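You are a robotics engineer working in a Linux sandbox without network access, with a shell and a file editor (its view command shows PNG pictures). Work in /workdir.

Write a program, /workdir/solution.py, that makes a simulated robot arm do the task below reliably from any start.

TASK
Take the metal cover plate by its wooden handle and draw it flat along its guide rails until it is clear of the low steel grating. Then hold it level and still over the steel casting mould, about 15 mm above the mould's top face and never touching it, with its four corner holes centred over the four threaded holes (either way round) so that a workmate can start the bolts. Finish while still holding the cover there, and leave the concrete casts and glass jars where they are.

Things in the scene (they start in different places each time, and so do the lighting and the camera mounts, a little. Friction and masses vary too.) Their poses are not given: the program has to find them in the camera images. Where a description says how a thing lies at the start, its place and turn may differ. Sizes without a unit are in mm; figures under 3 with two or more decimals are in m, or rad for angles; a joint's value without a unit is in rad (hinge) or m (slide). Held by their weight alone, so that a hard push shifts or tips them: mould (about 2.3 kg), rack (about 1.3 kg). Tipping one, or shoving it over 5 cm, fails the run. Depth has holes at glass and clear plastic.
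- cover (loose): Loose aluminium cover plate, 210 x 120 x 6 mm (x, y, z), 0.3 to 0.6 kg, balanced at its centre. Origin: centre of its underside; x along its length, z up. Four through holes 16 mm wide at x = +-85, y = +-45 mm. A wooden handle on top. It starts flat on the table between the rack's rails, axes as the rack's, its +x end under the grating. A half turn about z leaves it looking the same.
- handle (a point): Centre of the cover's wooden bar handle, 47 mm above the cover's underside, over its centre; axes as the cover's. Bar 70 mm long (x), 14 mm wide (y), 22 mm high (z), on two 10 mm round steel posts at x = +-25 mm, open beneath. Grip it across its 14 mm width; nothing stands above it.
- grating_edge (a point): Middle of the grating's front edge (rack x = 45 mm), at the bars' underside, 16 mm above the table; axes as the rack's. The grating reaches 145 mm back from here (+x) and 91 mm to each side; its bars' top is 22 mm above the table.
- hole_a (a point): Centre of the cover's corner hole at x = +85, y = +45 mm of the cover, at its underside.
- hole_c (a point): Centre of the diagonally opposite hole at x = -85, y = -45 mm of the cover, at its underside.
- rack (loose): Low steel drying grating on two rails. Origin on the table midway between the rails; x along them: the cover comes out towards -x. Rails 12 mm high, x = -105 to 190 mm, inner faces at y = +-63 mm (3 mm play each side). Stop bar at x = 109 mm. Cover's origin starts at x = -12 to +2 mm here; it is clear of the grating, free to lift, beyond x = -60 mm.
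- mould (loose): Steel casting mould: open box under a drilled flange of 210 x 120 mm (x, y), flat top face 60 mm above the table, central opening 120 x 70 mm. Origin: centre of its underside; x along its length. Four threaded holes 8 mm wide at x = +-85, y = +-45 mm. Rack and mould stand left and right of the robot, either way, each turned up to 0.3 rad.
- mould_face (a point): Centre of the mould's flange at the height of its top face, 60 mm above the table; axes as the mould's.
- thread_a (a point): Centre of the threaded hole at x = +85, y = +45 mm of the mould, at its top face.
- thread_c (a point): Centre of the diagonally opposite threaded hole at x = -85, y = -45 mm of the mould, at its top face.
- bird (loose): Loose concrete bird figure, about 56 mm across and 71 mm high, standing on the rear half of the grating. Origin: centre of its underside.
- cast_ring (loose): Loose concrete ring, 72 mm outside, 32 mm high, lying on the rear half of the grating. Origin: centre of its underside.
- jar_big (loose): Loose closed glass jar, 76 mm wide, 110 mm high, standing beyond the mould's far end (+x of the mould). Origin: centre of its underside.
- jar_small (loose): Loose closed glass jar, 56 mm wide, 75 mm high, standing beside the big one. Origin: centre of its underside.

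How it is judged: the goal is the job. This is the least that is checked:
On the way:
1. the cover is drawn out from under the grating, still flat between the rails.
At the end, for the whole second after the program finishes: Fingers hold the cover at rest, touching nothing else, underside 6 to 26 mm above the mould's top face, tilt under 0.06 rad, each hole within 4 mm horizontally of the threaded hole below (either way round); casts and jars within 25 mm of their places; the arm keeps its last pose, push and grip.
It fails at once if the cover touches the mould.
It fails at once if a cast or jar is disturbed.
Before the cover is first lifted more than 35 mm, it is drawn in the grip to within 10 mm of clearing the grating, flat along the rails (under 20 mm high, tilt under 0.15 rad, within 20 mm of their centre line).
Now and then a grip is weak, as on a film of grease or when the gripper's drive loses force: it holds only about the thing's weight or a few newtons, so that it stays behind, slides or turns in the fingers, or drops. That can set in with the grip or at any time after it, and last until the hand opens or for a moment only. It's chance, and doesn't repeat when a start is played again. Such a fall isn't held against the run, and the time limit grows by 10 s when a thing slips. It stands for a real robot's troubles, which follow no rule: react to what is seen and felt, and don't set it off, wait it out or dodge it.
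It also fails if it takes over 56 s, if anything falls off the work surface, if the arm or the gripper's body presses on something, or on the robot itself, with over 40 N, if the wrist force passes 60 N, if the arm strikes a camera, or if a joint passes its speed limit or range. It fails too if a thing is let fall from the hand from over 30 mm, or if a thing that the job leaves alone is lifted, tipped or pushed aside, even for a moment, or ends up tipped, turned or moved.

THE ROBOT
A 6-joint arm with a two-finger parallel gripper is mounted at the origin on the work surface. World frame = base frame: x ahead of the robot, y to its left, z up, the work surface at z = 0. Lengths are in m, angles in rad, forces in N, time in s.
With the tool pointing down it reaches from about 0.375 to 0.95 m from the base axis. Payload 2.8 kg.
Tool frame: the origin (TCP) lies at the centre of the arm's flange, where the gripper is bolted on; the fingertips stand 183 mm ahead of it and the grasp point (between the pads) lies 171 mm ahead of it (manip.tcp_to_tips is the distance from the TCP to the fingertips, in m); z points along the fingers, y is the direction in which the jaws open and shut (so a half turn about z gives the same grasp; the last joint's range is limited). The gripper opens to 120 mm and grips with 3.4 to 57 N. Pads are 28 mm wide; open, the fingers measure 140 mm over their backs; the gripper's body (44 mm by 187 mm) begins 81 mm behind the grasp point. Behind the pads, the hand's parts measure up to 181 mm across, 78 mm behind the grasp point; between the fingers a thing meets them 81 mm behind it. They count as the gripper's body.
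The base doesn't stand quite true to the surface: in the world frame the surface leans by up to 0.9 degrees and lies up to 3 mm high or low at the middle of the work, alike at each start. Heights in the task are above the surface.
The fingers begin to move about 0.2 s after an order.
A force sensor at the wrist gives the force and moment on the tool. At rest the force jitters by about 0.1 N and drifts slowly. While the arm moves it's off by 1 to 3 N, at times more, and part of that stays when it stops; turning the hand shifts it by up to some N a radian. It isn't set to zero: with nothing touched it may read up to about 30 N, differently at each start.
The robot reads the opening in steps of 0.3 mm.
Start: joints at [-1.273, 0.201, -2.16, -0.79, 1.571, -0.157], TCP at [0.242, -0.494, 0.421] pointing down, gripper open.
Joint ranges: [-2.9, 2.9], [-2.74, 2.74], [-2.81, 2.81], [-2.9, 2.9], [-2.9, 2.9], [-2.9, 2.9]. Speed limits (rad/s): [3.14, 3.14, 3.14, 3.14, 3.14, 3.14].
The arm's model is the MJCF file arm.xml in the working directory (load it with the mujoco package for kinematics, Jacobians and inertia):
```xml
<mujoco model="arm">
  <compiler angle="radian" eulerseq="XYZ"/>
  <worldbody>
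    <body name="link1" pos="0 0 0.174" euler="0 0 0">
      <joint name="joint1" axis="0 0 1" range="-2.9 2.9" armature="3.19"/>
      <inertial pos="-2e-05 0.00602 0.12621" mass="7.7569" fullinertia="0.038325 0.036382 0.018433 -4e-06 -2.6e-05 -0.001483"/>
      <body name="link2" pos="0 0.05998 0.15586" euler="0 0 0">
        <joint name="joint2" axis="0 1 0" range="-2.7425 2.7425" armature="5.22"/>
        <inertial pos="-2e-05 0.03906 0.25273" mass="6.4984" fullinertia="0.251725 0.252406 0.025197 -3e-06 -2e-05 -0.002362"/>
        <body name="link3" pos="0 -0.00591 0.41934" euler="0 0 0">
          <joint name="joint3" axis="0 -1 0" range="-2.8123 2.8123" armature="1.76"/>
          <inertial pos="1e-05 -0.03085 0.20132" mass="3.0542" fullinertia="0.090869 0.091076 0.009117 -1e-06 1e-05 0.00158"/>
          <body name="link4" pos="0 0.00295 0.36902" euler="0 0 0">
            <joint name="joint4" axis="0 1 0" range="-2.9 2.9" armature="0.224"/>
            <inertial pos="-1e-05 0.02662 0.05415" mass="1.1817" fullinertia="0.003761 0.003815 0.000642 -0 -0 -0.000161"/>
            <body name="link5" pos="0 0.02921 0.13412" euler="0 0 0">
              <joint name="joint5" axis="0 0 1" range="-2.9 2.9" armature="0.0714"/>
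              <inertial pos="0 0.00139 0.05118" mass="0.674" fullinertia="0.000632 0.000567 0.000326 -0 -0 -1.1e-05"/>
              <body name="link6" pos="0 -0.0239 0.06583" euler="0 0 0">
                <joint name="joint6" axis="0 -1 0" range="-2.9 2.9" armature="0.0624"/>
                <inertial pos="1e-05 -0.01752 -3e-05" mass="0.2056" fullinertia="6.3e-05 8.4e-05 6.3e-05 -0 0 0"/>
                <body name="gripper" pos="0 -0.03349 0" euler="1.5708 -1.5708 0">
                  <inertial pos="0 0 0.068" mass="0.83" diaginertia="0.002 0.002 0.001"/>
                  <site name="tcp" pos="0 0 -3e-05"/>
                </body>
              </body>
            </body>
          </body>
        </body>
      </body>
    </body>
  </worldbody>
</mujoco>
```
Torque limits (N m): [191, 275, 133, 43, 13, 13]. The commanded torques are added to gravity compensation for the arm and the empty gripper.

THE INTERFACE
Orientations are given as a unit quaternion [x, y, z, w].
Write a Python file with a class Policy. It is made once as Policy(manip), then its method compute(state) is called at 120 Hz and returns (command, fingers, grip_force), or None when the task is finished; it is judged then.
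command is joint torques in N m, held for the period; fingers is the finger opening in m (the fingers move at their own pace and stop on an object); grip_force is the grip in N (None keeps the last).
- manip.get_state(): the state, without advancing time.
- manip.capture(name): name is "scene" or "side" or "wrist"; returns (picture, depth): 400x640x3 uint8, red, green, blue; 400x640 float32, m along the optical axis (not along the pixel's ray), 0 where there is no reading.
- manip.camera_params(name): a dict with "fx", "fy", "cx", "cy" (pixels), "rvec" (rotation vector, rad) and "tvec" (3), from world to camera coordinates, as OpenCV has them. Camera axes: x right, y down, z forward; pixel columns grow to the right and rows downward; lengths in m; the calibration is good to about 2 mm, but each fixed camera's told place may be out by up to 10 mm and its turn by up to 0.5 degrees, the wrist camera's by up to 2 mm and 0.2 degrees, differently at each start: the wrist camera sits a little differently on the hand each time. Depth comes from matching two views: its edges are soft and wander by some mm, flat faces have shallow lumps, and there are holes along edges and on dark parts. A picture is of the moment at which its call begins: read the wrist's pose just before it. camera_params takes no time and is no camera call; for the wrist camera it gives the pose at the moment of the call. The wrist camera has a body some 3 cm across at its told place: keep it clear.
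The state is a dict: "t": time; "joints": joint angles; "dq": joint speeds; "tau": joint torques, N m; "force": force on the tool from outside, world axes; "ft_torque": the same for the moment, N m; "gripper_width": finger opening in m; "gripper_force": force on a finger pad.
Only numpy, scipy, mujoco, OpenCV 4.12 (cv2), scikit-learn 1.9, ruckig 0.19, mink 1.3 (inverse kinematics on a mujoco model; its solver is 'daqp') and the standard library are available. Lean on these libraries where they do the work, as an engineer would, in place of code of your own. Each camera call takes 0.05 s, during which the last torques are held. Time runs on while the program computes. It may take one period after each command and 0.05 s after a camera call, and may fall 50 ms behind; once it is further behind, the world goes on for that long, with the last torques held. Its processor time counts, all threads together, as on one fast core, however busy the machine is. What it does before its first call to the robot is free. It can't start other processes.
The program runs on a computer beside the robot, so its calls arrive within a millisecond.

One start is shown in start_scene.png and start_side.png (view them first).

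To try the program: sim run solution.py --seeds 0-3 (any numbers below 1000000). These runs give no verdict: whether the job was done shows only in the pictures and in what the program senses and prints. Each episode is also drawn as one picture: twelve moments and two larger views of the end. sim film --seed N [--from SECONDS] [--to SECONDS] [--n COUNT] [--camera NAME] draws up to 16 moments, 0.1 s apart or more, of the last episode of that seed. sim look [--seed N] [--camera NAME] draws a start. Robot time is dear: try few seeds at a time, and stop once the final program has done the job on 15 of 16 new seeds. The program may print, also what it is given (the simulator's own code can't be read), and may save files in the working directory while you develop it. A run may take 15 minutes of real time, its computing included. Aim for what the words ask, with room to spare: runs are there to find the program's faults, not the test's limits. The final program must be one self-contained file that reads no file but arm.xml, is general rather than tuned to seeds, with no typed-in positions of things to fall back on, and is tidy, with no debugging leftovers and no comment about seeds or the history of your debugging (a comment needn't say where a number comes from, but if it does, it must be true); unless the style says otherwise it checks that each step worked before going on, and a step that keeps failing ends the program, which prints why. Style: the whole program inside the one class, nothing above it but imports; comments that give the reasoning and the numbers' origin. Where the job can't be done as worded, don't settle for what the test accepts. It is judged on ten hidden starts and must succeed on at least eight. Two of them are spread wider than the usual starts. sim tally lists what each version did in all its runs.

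View /workdir/start_scene.png

View /workdir/start_side.png

```bash
cd /workdir; ls -la; cat arm.xml | head -5; sim --help; sim run --help; sim film --help; sim look --help; nproc; python -V
```

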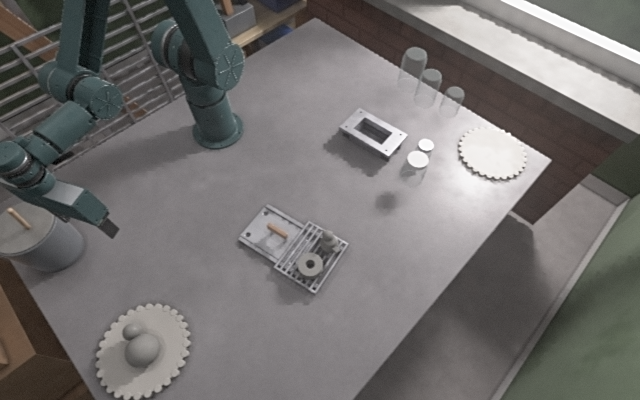

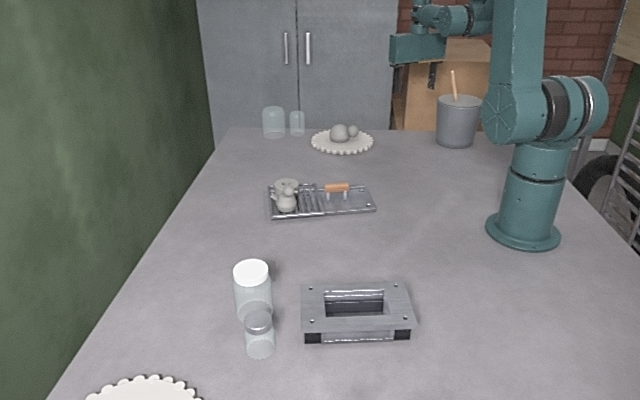

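```text
total 680
drwxr-xr-x  3 agent agent   4096 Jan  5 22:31 .
drwxr-xr-x 23 root  root    4096 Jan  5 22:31 ..
-rw-r--r--  1 agent agent   2090 Jan  1  1970 arm.xml
drwxr-xr-x  2 agent agent   4096 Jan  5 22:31 pics
-rw-r--r--  1 agent agent 339850 Jan  1  1970 start_scene.png
-rw-r--r--  1 agent agent 337314 Jan  1  1970 start_side.png
<mujoco model="arm">
  <compiler angle="radian" eulerseq="XYZ"/>
  <worldbody>
    <body name="link1" pos="0 0 0.174" euler="0 0 0">
      <joint name="joint1" axis="0 0 1" range="-2.9 2.9" armature="3.19"/>
usage: sim [-h] {run,look,film,tally} ...

positional arguments:
  {run,look,film,tally}

options:
  -h, --help            show this help message and exit
usage: sim run [-h] [--seeds SEEDS] [--film] program

positional arguments:
  program

options:
  -h, --help     show this help message and exit
  --seeds SEEDS
  --film
usage: sim film [-h] [--seed SEED] [--from START] [--to STOP] [--n N]
                [--camera CAMERA]

options:
  -h, --help       show this help message and exit
  --seed SEED
  --from START
  --to STOP
  --n N
  --camera CAMERA
usage: sim look [-h] [--seed SEED] [--camera CAMERA]

options:
  -h, --help       show this help message and exit
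  --seed SEED
  --camera CAMERA
4
Python 3.13.15
```

```bash
cd /workdir; sim look --seed 1; sim look --seed 2 --camera wrist; sim look --seed 3 --camera side; ls pics
cat > probe.py <<'E'
import numpy as np, pickle, time
class Policy:
    def __init__(s, m):
        s.m=m
        print([a for a in dir(m) if not a.startswith('_')], m.tcp_to_tips)
    def compute(s, st):
        d={'st':st}
        for n in ('scene','side','wrist'):
            d[n]=(s.m.camera_params(n),)+tuple(s.m.capture(n))
            print(n,d[n][0])
        print(st, s.m.get_state())
        pickle.dump(d,open('data/p_%d.pkl'%(time.time()*1000),'wb'))
        return None
E
mkdir -p data; time sim run probe.py --seeds 0-5; ls data
```

```text
picture: /workdir/pics/look_1.png
picture: /workdir/pics/look_2.png
picture: /workdir/pics/look_3.png
look_1.png
look_2.png
look_3.png
seed 0: ran (1.45 s)
  peaks (forces smoothed over 0.04 s; joint_speed as a share of its limit): {'wrist_N': 0.55, 'joint_speed': 0.01}
  printed:
    ['MotionError', 'camera_params', 'capture', 'get_state', 'tcp_to_tips'] 0.1827
    scene {'fx': 359.2352780211113, 'fy': 359.2352780211113, 'cx': 325.00358110897554, 'cy': 204.39882066476338, 'rvec': array([ 2.46527952,  0.97176309, -0.23355278]), 'tvec': array([-0.39356391, -0.28468793,  1.33519786])}
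    side {'fx': 446.7197005022022, 'fy': 446.7197005022022, 'cx': 323.0105348502942, 'cy': 200.28358500729178, 'rvec': array([ 0.14266886, -2.67529558,  1.55222182]), 'tvec': array([0.54425526, 0.08631673, 1.11991128])}
    wrist {'fx': 394.16693174235365, 'fy': 394.16693174235365, 'cx': 315.10118816020815, 'cy': 198.77743124877122, 'rvec': array([-0.68518969,  2.95790102,  0.47518423]), 'tvec': array([0.01518148, 0.47698835, 0.57198532])}
    {'t': 0.0, 'joints': array([-1.27328469,  0.20541609, -2.16651876, -0.78626492,  1.57087419,
           -0.15740356]), 'dq': array([ 3.66328869e-04, -2.11786052e-04, -7.39501325e-04, -3.07382991e-04,
           -6.10380852e-04, -2.38274164e-05]), 'tau': array([-3.59902900e-01, -2.32374668e+01,  1.49600727e+01, -3.58895232e+00,
           -1.69859799e-02,  4.38050562e-03]), 'force': array([  4.03344024,   7.59162129, -12.7057172 ]), 'ft_torque': array([ 0.23160183, -0.01949121,  0.06273192]), 'gripper_force': 0.0, 'gripper_width': 0.120019} {'t': 0.15, 'joints': array([-1.27329065,  0.20549346, -2.16662481, -0.78619539,  1.57087034,
           -0.15740281]), 'dq': array([ 7.86811879e-04, -1.79909413e-04, -3.86725247e-04, -6.60808463e-05,
            7.81227612e-04,  2.27600036e-05]), 'tau': array([-3.74696275e-01, -2.35502008e+01,  1.54103791e+01, -3.88571416e+00,
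            5.79339657e-03,  1.00777738e-02]), 'force': array([  4.12933666,   7.62352245, -12.87106418]), 'ft_torque': array([ 0.23427498, -0.01672498,  0.07513917]), 'gripper_force': 0.0, 'gripper_width': 0.120019}
seed 1: ran (1.45 s)
  peaks (forces smoothed over 0.04 s; joint_speed as a share of its limit): {'wrist_N': 0.55, 'joint_speed': 0.01}
  printed:
    ['MotionError', 'camera_params', 'capture', 'get_state', 'tcp_to_tips'] 0.1827
    scene {'fx': 359.2352780211113, 'fy': 359.2352780211113, 'cx': 325.00358110897554, 'cy': 204.39882066476338, 'rvec': array([ 2.44531263,  0.93073336, -0.23256538]), 'tvec': array([-0.40945564, -0.27321215,  1.31234019])}
    side {'fx': 446.7197005022022, 'fy': 446.7197005022022, 'cx': 323.0105348502942, 'cy': 200.28358500729178, 'rvec': array([ 0.07742239, -2.66632352,  1.5336874 ]), 'tvec': array([0.54363192, 0.06166806, 1.14283167])}
    wrist {'fx': 394.16693174235365, 'fy': 394.16693174235365, 'cx': 315.10118816020815, 'cy': 198.77743124877122, 'rvec': array([-0.68518969,  2.95790102,  0.47518423]), 'tvec': array([0.01518008, 0.47698834, 0.57198476])}
    {'t': 0.0, 'joints': array([-1.27328308,  0.20541756, -2.16652101, -0.78626652,  1.57087464,
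           -0.15739931]), 'dq': array([-1.37518742e-04,  1.43391374e-04, -6.32039315e-04, -3.44679630e-05,
            7.91669777e-04,  6.11912562e-04]), 'tau': array([-3.57526264e-01, -2.32518383e+01,  1.49654970e+01, -3.58732473e+00,
           -4.87517292e-03,  1.02026133e-02]), 'force': array([ 1.0861343 , -7.35185597, -3.27943146]), 'ft_torque': array([0.02237366, 0.00841858, 0.00100597]), 'gripper_force': 0.0, 'gripper_width': 0.120019} {'t': 0.15, 'joints': array([-1.27329181,  0.20549526, -2.1666277 , -0.78619535,  1.57087081,
           -0.15739698]), 'dq': array([-0.00078369, -0.00077693, -0.0001904 , -0.00034361,  0.0002533 ,
            0.0006979 ]), 'tau': array([-3.55303276e-01, -2.35534006e+01,  1.54189793e+01, -3.87115709e+00,
           -1.10416834e-02, -9.01159144e-04]), 'force': array([ 0.96332015, -7.14785887, -3.3053448 ]), 'ft_torque': array([ 0.01402698,  0.00586253, -0.01439803]), 'gripper_force': 0.0, 'gripper_width': 0.120019}
seed 2: ran (1.45 s)
  peaks (forces smoothed over 0.04 s; joint_speed as a share of its limit): {'wrist_N': 0.55, 'joint_speed': 0.01}
  printed:
    ['MotionError', 'camera_params', 'capture', 'get_state', 'tcp_to_tips'] 0.1827
    scene {'fx': 359.2352780211113, 'fy': 359.2352780211113, 'cx': 325.00358110897554, 'cy': 204.39882066476338, 'rvec': array([ 2.46924919,  0.98502321, -0.24945509]), 'tvec': array([-0.39188274, -0.30590304,  1.32518567])}
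    side {'fx': 446.7197005022022, 'fy': 446.7197005022022, 'cx': 323.0105348502942, 'cy': 200.28358500729178, 'rvec': array([ 0.13427268, -2.67399725,  1.52093647]), 'tvec': array([0.55902394, 0.08418521, 1.15092296])}
    wrist {'fx': 394.16693174235365, 'fy': 394.16693174235365, 'cx': 315.10118816020815, 'cy': 198.77743124877122, 'rvec': array([-0.68518969,  2.95790102,  0.47518423]), 'tvec': array([0.01517664, 0.47698937, 0.57198528])}
    {'t': 0.0, 'joints': array([-1.27328092,  0.20541762, -2.16651997, -0.78626507,  1.57087289,
           -0.15739802]), 'dq': array([-0.00022838, -0.00031151,  0.00045347,  0.00025874,  0.00043863,
           -0.00055957]), 'tau': array([-3.59863528e-01, -2.32614990e+01,  1.49596444e+01, -3.58917081e+00,
           -1.59915202e-02, -7.89794920e-03]), 'force': array([ -0.30300618,  -2.70734093, -10.93418575]), 'ft_torque': array([ 0.08122638, -0.1579554 ,  0.03803411]), 'gripper_force': 0.0, 'gripper_width': 0.120019} {'t': 0.15, 'joints': array([-1.2732899 ,  0.20549536, -2.1666261 , -0.78619243,  1.57087215,
           -0.15739868]), 'dq': array([-2.85417599e-06, -5.64055787e-04,  3.93632167e-05,  3.54366640e-04,
           -5.00721585e-04,  7.65873563e-04]), 'tau': array([-3.76063963e-01, -2.35446241e+01,  1.54031661e+01, -3.89071533e+00,
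           -1.34786766e-02, -4.15635381e-04]), 'force': array([ -0.45735578,  -2.81646785, -11.18595955]), 'ft_torque': array([ 0.07961883, -0.16416911,  0.0332084 ]), 'gripper_force': 0.0, 'gripper_width': 0.120019}
seed 3: ran (1.45 s)
  peaks (forces smoothed over 0.04 s; joint_speed as a share of its limit): {'wrist_N': 0.55, 'joint_speed': 0.01}
  printed:
    ['MotionError', 'camera_params', 'capture', 'get_state', 'tcp_to_tips'] 0.1827
    scene {'fx': 359.2352780211113, 'fy': 359.2352780211113, 'cx': 325.00358110897554, 'cy': 204.39882066476338, 'rvec': array([ 2.46512215,  0.98192083, -0.24129175]), 'tvec': array([-0.39125317, -0.31164461,  1.33143042])}
    side {'fx': 446.7197005022022, 'fy': 446.7197005022022, 'cx': 323.0105348502942, 'cy': 200.28358500729178, 'rvec': array([ 0.12344302, -2.64328682,  1.58987583]), 'tvec': array([0.5289228 , 0.10323893, 1.14347512])}
    wrist {'fx': 394.16693174235365, 'fy': 394.16693174235365, 'cx': 315.10118816020815, 'cy': 198.77743124877122, 'rvec': array([-0.68518969,  2.95790102,  0.47518423]), 'tvec': array([0.01517997, 0.47698843, 0.57198488])}
    {'t': 0.0, 'joints': array([-1.27328248,  0.20541733, -2.16652158, -0.78626525,  1.57087681,
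           -0.15740015]), 'dq': array([-3.48368540e-04,  3.78993676e-04,  6.98793396e-05,  4.03774653e-04,
           -1.46792977e-04, -3.88472394e-04]), 'tau': array([-3.69036375e-01, -2.32777299e+01,  1.49571754e+01, -3.57687518e+00,
           -1.08197874e-02, -1.57502897e-03]), 'force': array([3.61811149, 0.0683354 , 0.49977569]), 'ft_torque': array([-0.00940804, -0.04664945,  0.03334074]), 'gripper_force': 0.0, 'gripper_width': 0.120019} {'t': 0.15, 'joints': array([-1.27328927,  0.20549246, -2.16662365, -0.78619217,  1.57087007,
           -0.15740128]), 'dq': array([-4.04994141e-04,  3.98994963e-05, -5.18510250e-05,  1.05868955e-04,
            3.71940221e-04, -3.57454396e-04]), 'tau': array([-3.57804992e-01, -2.35518406e+01,  1.53941195e+01, -3.87297986e+00,
           -1.78885796e-02,  1.16869371e-03]), 'force': array([ 3.31455704, -0.00379012,  0.26852923]), 'ft_torque': array([-0.00618023, -0.04335071,  0.02330811]), 'gripper_force': 0.0, 'gripper_width': 0.120019}
seed 4: ran (1.45 s)
  peaks (forces smoothed over 0.04 s; joint_speed as a share of its limit): {'wrist_N': 0.55, 'joint_speed': 0.01}
  printed:
    ['MotionError', 'camera_params', 'capture', 'get_state', 'tcp_to_tips'] 0.1827
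    scene {'fx': 359.2352780211113, 'fy': 359.2352780211113, 'cx': 325.00358110897554, 'cy': 204.39882066476338, 'rvec': array([ 2.43917907,  0.9910731 , -0.26648013]), 'tvec': array([-0.38300776, -0.26397416,  1.33719333])}
    side {'fx': 446.7197005022022, 'fy': 446.7197005022022, 'cx': 323.0105348502942, 'cy': 200.28358500729178, 'rvec': array([ 0.07381264, -2.7034467 ,  1.53546611]), 'tvec': array([0.52161098, 0.08335905, 1.14037844])}
    wrist {'fx': 394.16693174235365, 'fy': 394.16693174235365, 'cx': 315.10118816020815, 'cy': 198.77743124877122, 'rvec': array([-0.68518969,  2.95790102,  0.47518423]), 'tvec': array([0.01518066, 0.47698812, 0.57198457])}
    {'t': 0.0, 'joints': array([-1.2732827 ,  0.20541763, -2.16652043, -0.78626396,  1.57087498,
           -0.15740026]), 'dq': array([-7.76475490e-05,  1.87486052e-04, -2.17099072e-04, -3.29370264e-04,
           -3.39144182e-04,  1.49487731e-04]), 'tau': array([-3.61774848e-01, -2.32700025e+01,  1.49571263e+01, -3.58482463e+00,
           -2.57928565e-02, -6.00071180e-03]), 'force': array([-9.09866073, -0.83639133, -2.70886915]), 'ft_torque': array([-0.04017898,  0.2456937 ,  0.07213479]), 'gripper_force': 0.0, 'gripper_width': 0.120019} {'t': 0.15, 'joints': array([-1.27328884,  0.20549257, -2.16662563, -0.78619436,  1.5708703 ,
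           -0.15739977]), 'dq': array([-3.06919250e-04, -1.98185862e-04,  3.61153117e-04,  1.03589205e-04,
           -1.43344623e-04,  8.10814562e-06]), 'tau': array([-3.78672301e-01, -2.35546751e+01,  1.54180047e+01, -3.87782467e+00,
           -3.43589887e-02,  3.94057835e-03]), 'force': array([-8.73648481, -1.04029934, -2.64083514]), 'ft_torque': array([-0.04244111,  0.24699853,  0.05396704]), 'gripper_force': 0.0, 'gripper_width': 0.120019}
seed 5: ran (1.45 s)
  peaks (forces smoothed over 0.04 s; joint_speed as a share of its limit): {'wrist_N': 0.55, 'joint_speed': 0.01}
  printed:
    ['MotionError', 'camera_params', 'capture', 'get_state', 'tcp_to_tips'] 0.1827
    scene {'fx': 359.2352780211113, 'fy': 359.2352780211113, 'cx': 325.00358110897554, 'cy': 204.39882066476338, 'rvec': array([ 2.46507161,  0.96226833, -0.22617705]), 'tvec': array([-0.40433357, -0.29881337,  1.3268096 ])}
    side {'fx': 446.7197005022022, 'fy': 446.7197005022022, 'cx': 323.0105348502942, 'cy': 200.28358500729178, 'rvec': array([ 0.0859948 , -2.64648267,  1.54367182]), 'tvec': array([0.53875613, 0.08175583, 1.13694378])}
    wrist {'fx': 394.16693174235365, 'fy': 394.16693174235365, 'cx': 315.10118816020815, 'cy': 198.77743124877122, 'rvec': array([-0.68518969,  2.95790102,  0.47518423]), 'tvec': array([0.01517747, 0.47698935, 0.57198557])}
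    {'t': 0.0, 'joints': array([-1.27328235,  0.20541593, -2.16652084, -0.7862677 ,  1.57087529,
           -0.15740228]), 'dq': array([ 1.99967214e-04,  7.83906246e-04, -3.65071963e-04, -6.54449274e-04,
            2.21699477e-04, -3.52832477e-05]), 'tau': array([-3.60690783e-01, -2.32900892e+01,  1.49461490e+01, -3.57977324e+00,
           -2.87343654e-02,  5.09903698e-03]), 'force': array([ 1.67038141, -8.90494861, -1.76535432]), 'ft_torque': array([-0.61692891, -0.07095243, -0.23453233]), 'gripper_force': 0.0, 'gripper_width': 0.120019} {'t': 0.15, 'joints': array([-1.27329182,  0.20549437, -2.16662671, -0.78619373,  1.57087024,
           -0.15740008]), 'dq': array([ 2.64966462e-04, -3.65363913e-04,  6.07878831e-05, -2.64016277e-04,
            8.61309775e-05,  9.36128345e-06]), 'tau': array([-3.69104458e-01, -2.35666838e+01,  1.54201526e+01, -3.87030676e+00,
           -3.12166476e-02,  2.80466693e-03]), 'force': array([ 1.6944256 , -9.08727608, -1.78157702]), 'ft_torque': array([-0.60957734, -0.06254373, -0.23231829]), 'gripper_force': 0.0, 'gripper_width': 0.120019}
6 run
p_1799188342000.pkl
p_1799188342033.pkl
p_1799188342061.pkl
p_1799188342545.pkl
p_1799188344283.pkl
p_1799188344403.pkl

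real	0m4.797s
user	0m0.012s
sys	0m0.011s
```

```bash
cd /workdir; cat > v.py <<'E'
import pickle,glob,numpy as np,cv2,mujoco
np.set_printoptions(precision=4,suppress=True)
fs=sorted(glob.glob('data/p_*'))
def cloud(p,d):
    R=cv2.Rodrigues(p['rvec'])[0]; v,u=np.mgrid[:400,:640]
    P=np.stack([(u-p['cx'])/p['fx']*d,(v-p['cy'])/p['fy']*d,d],-1)
    return (P-p['tvec'])@R
rows=[]
for f in fs[:4]:
    D=pickle.load(open(f,'rb')); r=[]
    for n in('scene','side'):
        p,im,d=D[n]; W=cloud(p,d)
        h=cv2.applyColorMap(np.clip((W[...,2]+.02)/.12*255,0,255).astype('u1'),cv2.COLORMAP_TURBO); h[d==0]=0
        r+=[im[...,::-1],h]
    rows.append(np.hstack(r))
cv2.imwrite('a.png',np.vstack(rows))
m=mujoco.MjModel.from_xml_path('arm.xml');da=mujoco.MjData(m);da.qpos[:]=D['st']['joints'];mujoco.mj_forward(m,da)
Rt=da.site_xmat[0].reshape(3,3);pt=da.site_xpos[0];print(Rt,pt,da.qfrc_bias)
for n in('scene','side','wrist'):
    p=D[n][0];R=cv2.Rodrigues(p['rvec'])[0];c=-R.T@p['tvec'];print(n,c)
print(Rt.T@(c-pt),Rt.T@R.T)
E
python v.py
```

View /workdir/a.png

View /workdir/pics/look_2.png

```text
[[ 0.4394 -0.8983 -0.0043]
 [-0.8982 -0.4394  0.0142]
 [-0.0147 -0.0024 -0.9999]] [ 0.2412 -0.4923  0.415 ] [  0.     -23.6224  15.3485  -3.8675   0.0001  -0.    ]
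scene [ 0.8898 -0.4055  1.0308]
side [0.4508 0.9804 0.6272]
wrist [ 0.2901 -0.5615  0.3943]
[ 0.0839 -0.0135  0.0195] [[-0.0001 -0.9544 -0.2986]
 [ 1.      0.0001 -0.0007]
 [ 0.0007 -0.2986  0.9544]]
```

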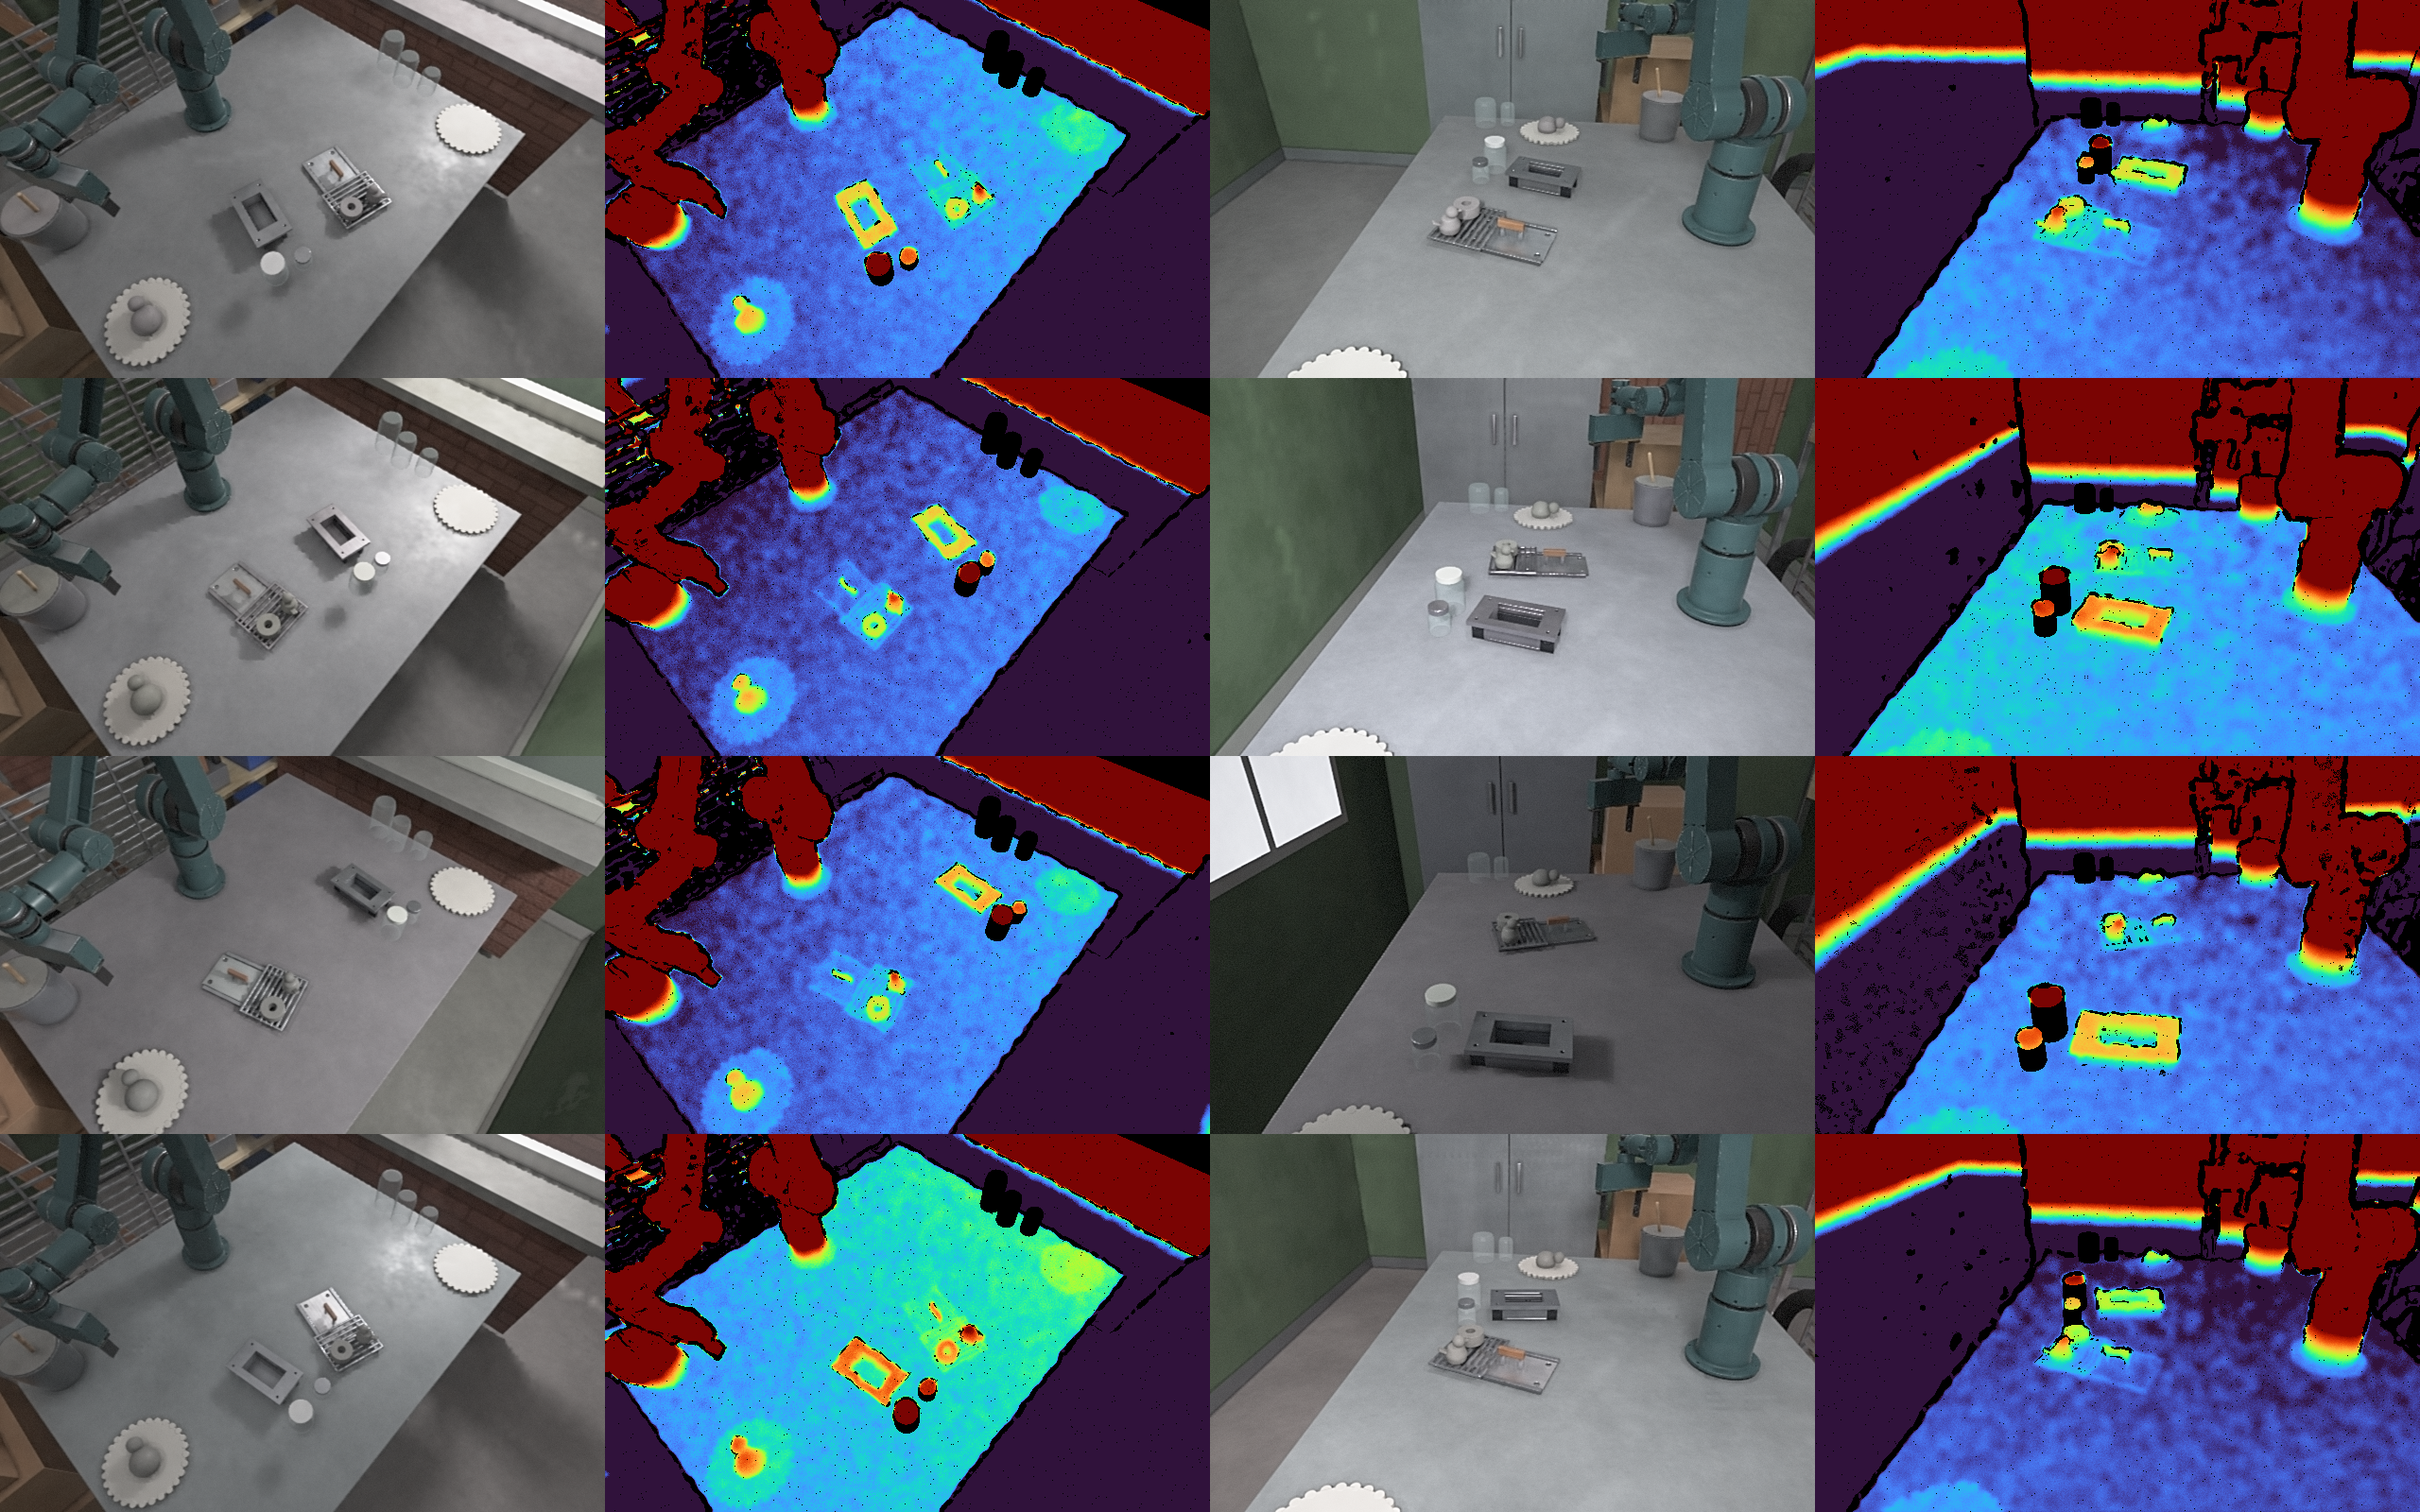

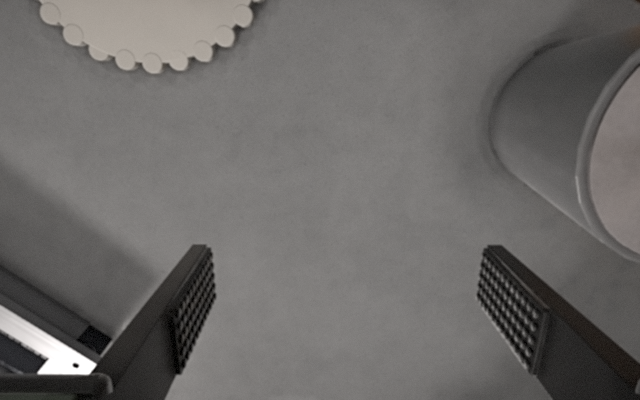

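```bash
cd /workdir; cat > p2.py <<'E'
import numpy as np, pickle, time, cv2, mujoco
from scipy.spatial.transform import Rotation as Rot
class Policy:
    def __init__(s, m):
        s.m=m; s.model=mujoco.MjModel.from_xml_path('arm.xml'); s.data=mujoco.MjData(s.model)
        s.log=[]; s.shots={}; s.plan=s.run(); s.qd=None; s.I=np.zeros(6); s.f=0.12; s.g=50
    def fk(s,q):
        s.data.qpos[:]=q; mujoco.mj_kinematics(s.model,s.data); mujoco.mj_comPos(s.model,s.data)
        T=np.eye(4);T[:3,:3]=s.data.site_xmat[0].reshape(3,3);T[:3,3]=s.data.site_xpos[0];return T
    def ik(s,T,q):
        q=q.copy();J=np.zeros((6,6))
        for _ in range(3):
            A=s.fk(q);mujoco.mj_jacSite(s.model,s.data,J[:3],J[3:],0)
            q+=np.linalg.solve(J,np.r_[T[:3,3]-A[:3,3],cv2.Rodrigues(T[:3,:3]@A[:3,:3].T)[0].ravel()])
        return q
    def compute(s,st):
        s.st=st
        if s.qd is None: s.qd=st['joints'].copy(); s.v=np.zeros(6); s.a=np.zeros(6)
        try: next(s.plan)
        except StopIteration:
            pickle.dump((s.log,s.shots),open('data/q_%d.pkl'%(time.time()*1000),'wb')); return None
        st=s.m.get_state()
        s.fk(st['joints']); mujoco.mj_forward(s.model,s.data); M=np.zeros((6,6))
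        for i in range(6): mujoco.mj_mulM(s.model,s.data,M[i],np.eye(6)[i])
        e=s.qd-st['joints']; w=25
        s.I+=M@(w*w*e)*5/120
        tau=M@(s.a+w*w*e+1.6*w*(s.v-st['dq']))+s.I
        s.log.append(np.r_[st['t'],s.qd,st['joints'],s.v,st['dq'],tau,M@s.a,st['force'],st['ft_torque'],st['gripper_width'],st['gripper_force'],st['tau']-s.data.qfrc_bias])
        return tau,s.f,s.g
    def move(s,B,T):
        A=s.fk(s.qd); r=Rot.from_matrix(B[:3,:3]@A[:3,:3].T).as_rotvec(); t0=s.m.get_state()['t']
        def at(t):
            u=np.clip(t/T,0,1);u=u**3*(10-15*u+6*u*u);C=np.eye(4);C[:3,3]=A[:3,3]+u*(B[:3,3]-A[:3,3]);C[:3,:3]=cv2.Rodrigues(u*r)[0]@A[:3,:3];return s.ik(C,s.qd)
        while s.st['t']-t0<T:
            t=s.st['t']-t0;h=.02;a,b,c=at(t-h),at(t),at(t+h);s.qd=b;s.v=(c-a)/2/h;s.a=(a+c-2*b)/h/h;yield
        s.qd=at(T);s.v=np.zeros(6);s.a=np.zeros(6)
    def wait(s,T):
        t=s.m.get_state()['t']
        while s.st['t']<t+T: yield
    def shot(s,k,n='wrist'):
        q=s.m.get_state()['joints'];p=s.m.camera_params(n);im,d=s.m.capture(n);s.shots[k]=(p,im,d,s.fk(q))
        R=cv2.Rodrigues(p['rvec'])[0]; v,u=np.mgrid[:400,:640]
        P=np.stack([(u-p['cx'])/p['fx']*d,(v-p['cy'])/p['fy']*d,d],-1)
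        return im,d,(P-p['tvec'])@R
    def down(s,x,y,z,a):
        T=np.eye(4);T[:3,:3]=Rot.from_euler('xz',[np.pi,a]).as_matrix();T[:3,3]=x,y,z;return T
    def axis(s,P):
        c=P.mean(0);v=np.linalg.eigh(np.cov(P[:,:2].T))[1][:,1];return c,np.arctan(v[1]/v[0])
    def big(s,m):
        n,l,st,_=cv2.connectedComponentsWithStats(m.astype('u1'));return l==1+st[1:,4].argmax()
    def run(s):
        im,d,W=s.shot('scene','scene'); s.shot('side','side')
        ok=(d>0)&(W[...,0]>.3)&(W[...,0]<.85)&(abs(W[...,1])<.5)
        P=W[ok&(abs(W[...,2])<.03)][::10]
        for _ in range(4):
            c=np.linalg.lstsq(np.c_[P[:,:2],np.ones(len(P))],P[:,2])[0];r=P[:,2]-P[:,:2]@c[:2]-c[2];P=P[abs(r)<2.5*r.std()]
        H=W[...,2]-W[...,:2]@c[:2]-c[2]
        wood=lambda im:cv2.inRange(cv2.cvtColor(im,cv2.COLOR_RGB2HSV),(4,60,40),(25,255,255))>0
        mc,ma=s.axis(W[s.big(ok&(abs(H-.06)<.01))]);hc,ha=s.axis(W[s.big(ok&wood(im))])
        print(c,mc,ma,hc,ha)
        yield from s.move(s.down(mc[0],mc[1],.36,ma),2.);yield from s.wait(.5);s.shot('m_hi')
        yield from s.move(s.down(mc[0],mc[1],.293,ma),1.);yield from s.wait(.5);s.shot('m_lo')
        yield from s.move(s.down(mc[0],mc[1],.34,ma),.7)
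        yield from s.move(s.down(hc[0],hc[1],.34,ha),1.6);yield from s.wait(.5);im,d,W=s.shot('r_hi')
        P=W[s.big(wood(im))&(d>0)];top=np.percentile(P[:,2],70);hc,ha=s.axis(P[abs(P[:,2]-top)<.004]);print(hc,ha)
        yield from s.move(s.down(hc[0],hc[1],.27,ha),1.);yield from s.wait(.5);im,d,W=s.shot('r_lo')
        P=W[s.big(wood(im))&(d>0)];top=np.percentile(P[:,2],70);hc,ha=s.axis(P[abs(P[:,2]-top)<.004]);print(hc,ha)
        s.f=.05;z=hc[2]-.011+.171
        yield from s.move(s.down(hc[0],hc[1],z,ha),1.);yield from s.wait(.3);s.shot('pre')
        s.f=0;yield from s.wait(1.2);s.shot('grip')
        yield from s.move(s.down(hc[0],hc[1],z+.003,ha),.5)
        x,y=hc[:2]-.078*np.array([np.cos(ha),np.sin(ha)])
        yield from s.move(s.down(x,y,z+.003,ha),2);yield from s.wait(.3);s.shot('drawn')
        yield from s.move(s.down(x,y,.33,ha),1.5);yield from s.wait(.3);s.shot('lift')
        yield from s.move(s.down(mc[0]-.06,mc[1],.33,ma),2);yield from s.wait(.3);s.shot('near')
        yield from s.move(s.down(mc[0],mc[1],.33,ma),1);yield from s.wait(.3);s.shot('over')
        yield from s.move(s.down(mc[0],mc[1],.296,ma),1);yield from s.wait(1);s.shot('end')
E
sim run p2.py --seeds 1-2; cat > v2.py <<'E'
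import pickle,glob,numpy as np,cv2
np.set_printoptions(precision=4,suppress=True,linewidth=160)
for i,f in enumerate(sorted(glob.glob('data/q_*'))):
    log,sh=pickle.load(open(f,'rb'));ks=['m_hi','m_lo','r_hi','r_lo','grip','drawn','lift','over','end']
    a=[sh[k][1][...,::-1] for k in ks];cv2.imwrite('a%d.png'%i,np.vstack([np.hstack(a[j:j+3]) for j in(0,3,6)]))
    a=[]
    for k in ks:
        p,im,d,T=sh[k];R=cv2.Rodrigues(p['rvec'])[0]; v,u=np.mgrid[:400,:640]
        W=(np.stack([(u-p['cx'])/p['fx']*d,(v-p['cy'])/p['fy']*d,d],-1)-p['tvec'])@R
        h=cv2.applyColorMap(np.clip((W[...,2]+.01)/.14*255,0,255).astype('u1'),cv2.COLORMAP_TURBO); h[d==0]=0;a.append(h)
        print(k,T[:3,:3].T@(-R.T@p['tvec']-T[:3,3]),cv2.Rodrigues(T[:3,:3].T@R.T)[0].ravel())
    cv2.imwrite('d%d.png'%i,np.vstack([np.hstack(a[j:j+3]) for j in(0,3,6)]))
E
python v2.py; python -c "import matplotlib"
```

```text
seed 1: ran (22.97 s)
  peaks (forces smoothed over 0.04 s; joint_speed as a share of its limit): {'wrist_N': 7.28, 'joint_speed': 0.69}
  printed:
    [ 0.01046435  0.01110702 -0.00707893] [0.51758116 0.3401287  0.05947705] -0.021004376128638938 [ 0.42908436 -0.19845625  0.03752606] 0.08506253279511
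    [ 0.42812634 -0.19513837  0.05499226] 0.25882500567010586
    [ 0.42966699 -0.1943979   0.05500472] 0.27702354564882564
seed 2: ran (22.97 s)
  peaks (forces smoothed over 0.04 s; joint_speed as a share of its limit): {'wrist_N': 4.53, 'joint_speed': 0.25}
  printed:
    [ 0.01136071  0.0143356  -0.00596566] [ 0.48924976 -0.1594477   0.05575821] -0.2805836587200316 [0.54619008 0.13207488 0.04883966] -0.2565730379488351
    [0.55247345 0.12407104 0.0584822 ] -0.2510192037271782
    [0.5513635  0.1245814  0.05848355] -0.25111575576070877
seed 1 drawn, picture: /workdir/pics/film_8_1.png
seed 2 drawn, picture: /workdir/pics/film_8_2.png
2 run
m_hi [ 0.084  -0.0135  0.0193] [-0.2371 -0.238   1.5577]
m_lo [ 0.084  -0.0135  0.0193] [-0.2371 -0.238   1.5577]
r_hi [ 0.084  -0.0135  0.0193] [-0.2371 -0.238   1.5577]
r_lo [ 0.084  -0.0135  0.0193] [-0.2371 -0.238   1.5577]
grip [ 0.084  -0.0135  0.0193] [-0.2371 -0.238   1.5577]
drawn [ 0.084  -0.0135  0.0193] [-0.2371 -0.238   1.5577]
lift [ 0.084  -0.0135  0.0193] [-0.2371 -0.238   1.5577]
over [ 0.084  -0.0135  0.0193] [-0.2371 -0.238   1.5577]
end [ 0.084  -0.0135  0.0193] [-0.2371 -0.238   1.5577]
m_hi [ 0.084  -0.0135  0.0193] [-0.2371 -0.238   1.5577]
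m_lo [ 0.084  -0.0135  0.0193] [-0.2371 -0.238   1.5577]
r_hi [ 0.084  -0.0135  0.0193] [-0.2371 -0.238   1.5577]
r_lo [ 0.084  -0.0135  0.0193] [-0.2371 -0.238   1.5577]
grip [ 0.084  -0.0135  0.0193] [-0.2371 -0.238   1.5577]
drawn [ 0.084  -0.0135  0.0193] [-0.2371 -0.238   1.5577]
lift [ 0.084  -0.0135  0.0193] [-0.2371 -0.238   1.5577]
over [ 0.084  -0.0135  0.0193] [-0.2371 -0.238   1.5577]
end [ 0.084  -0.0135  0.0193] [-0.2371 -0.238   1.5577]
Traceback (most recent call last):
  File "<string>", line 1, in <module>
    import matplotlib
ModuleNotFoundError: No module named 'matplotlib'
```

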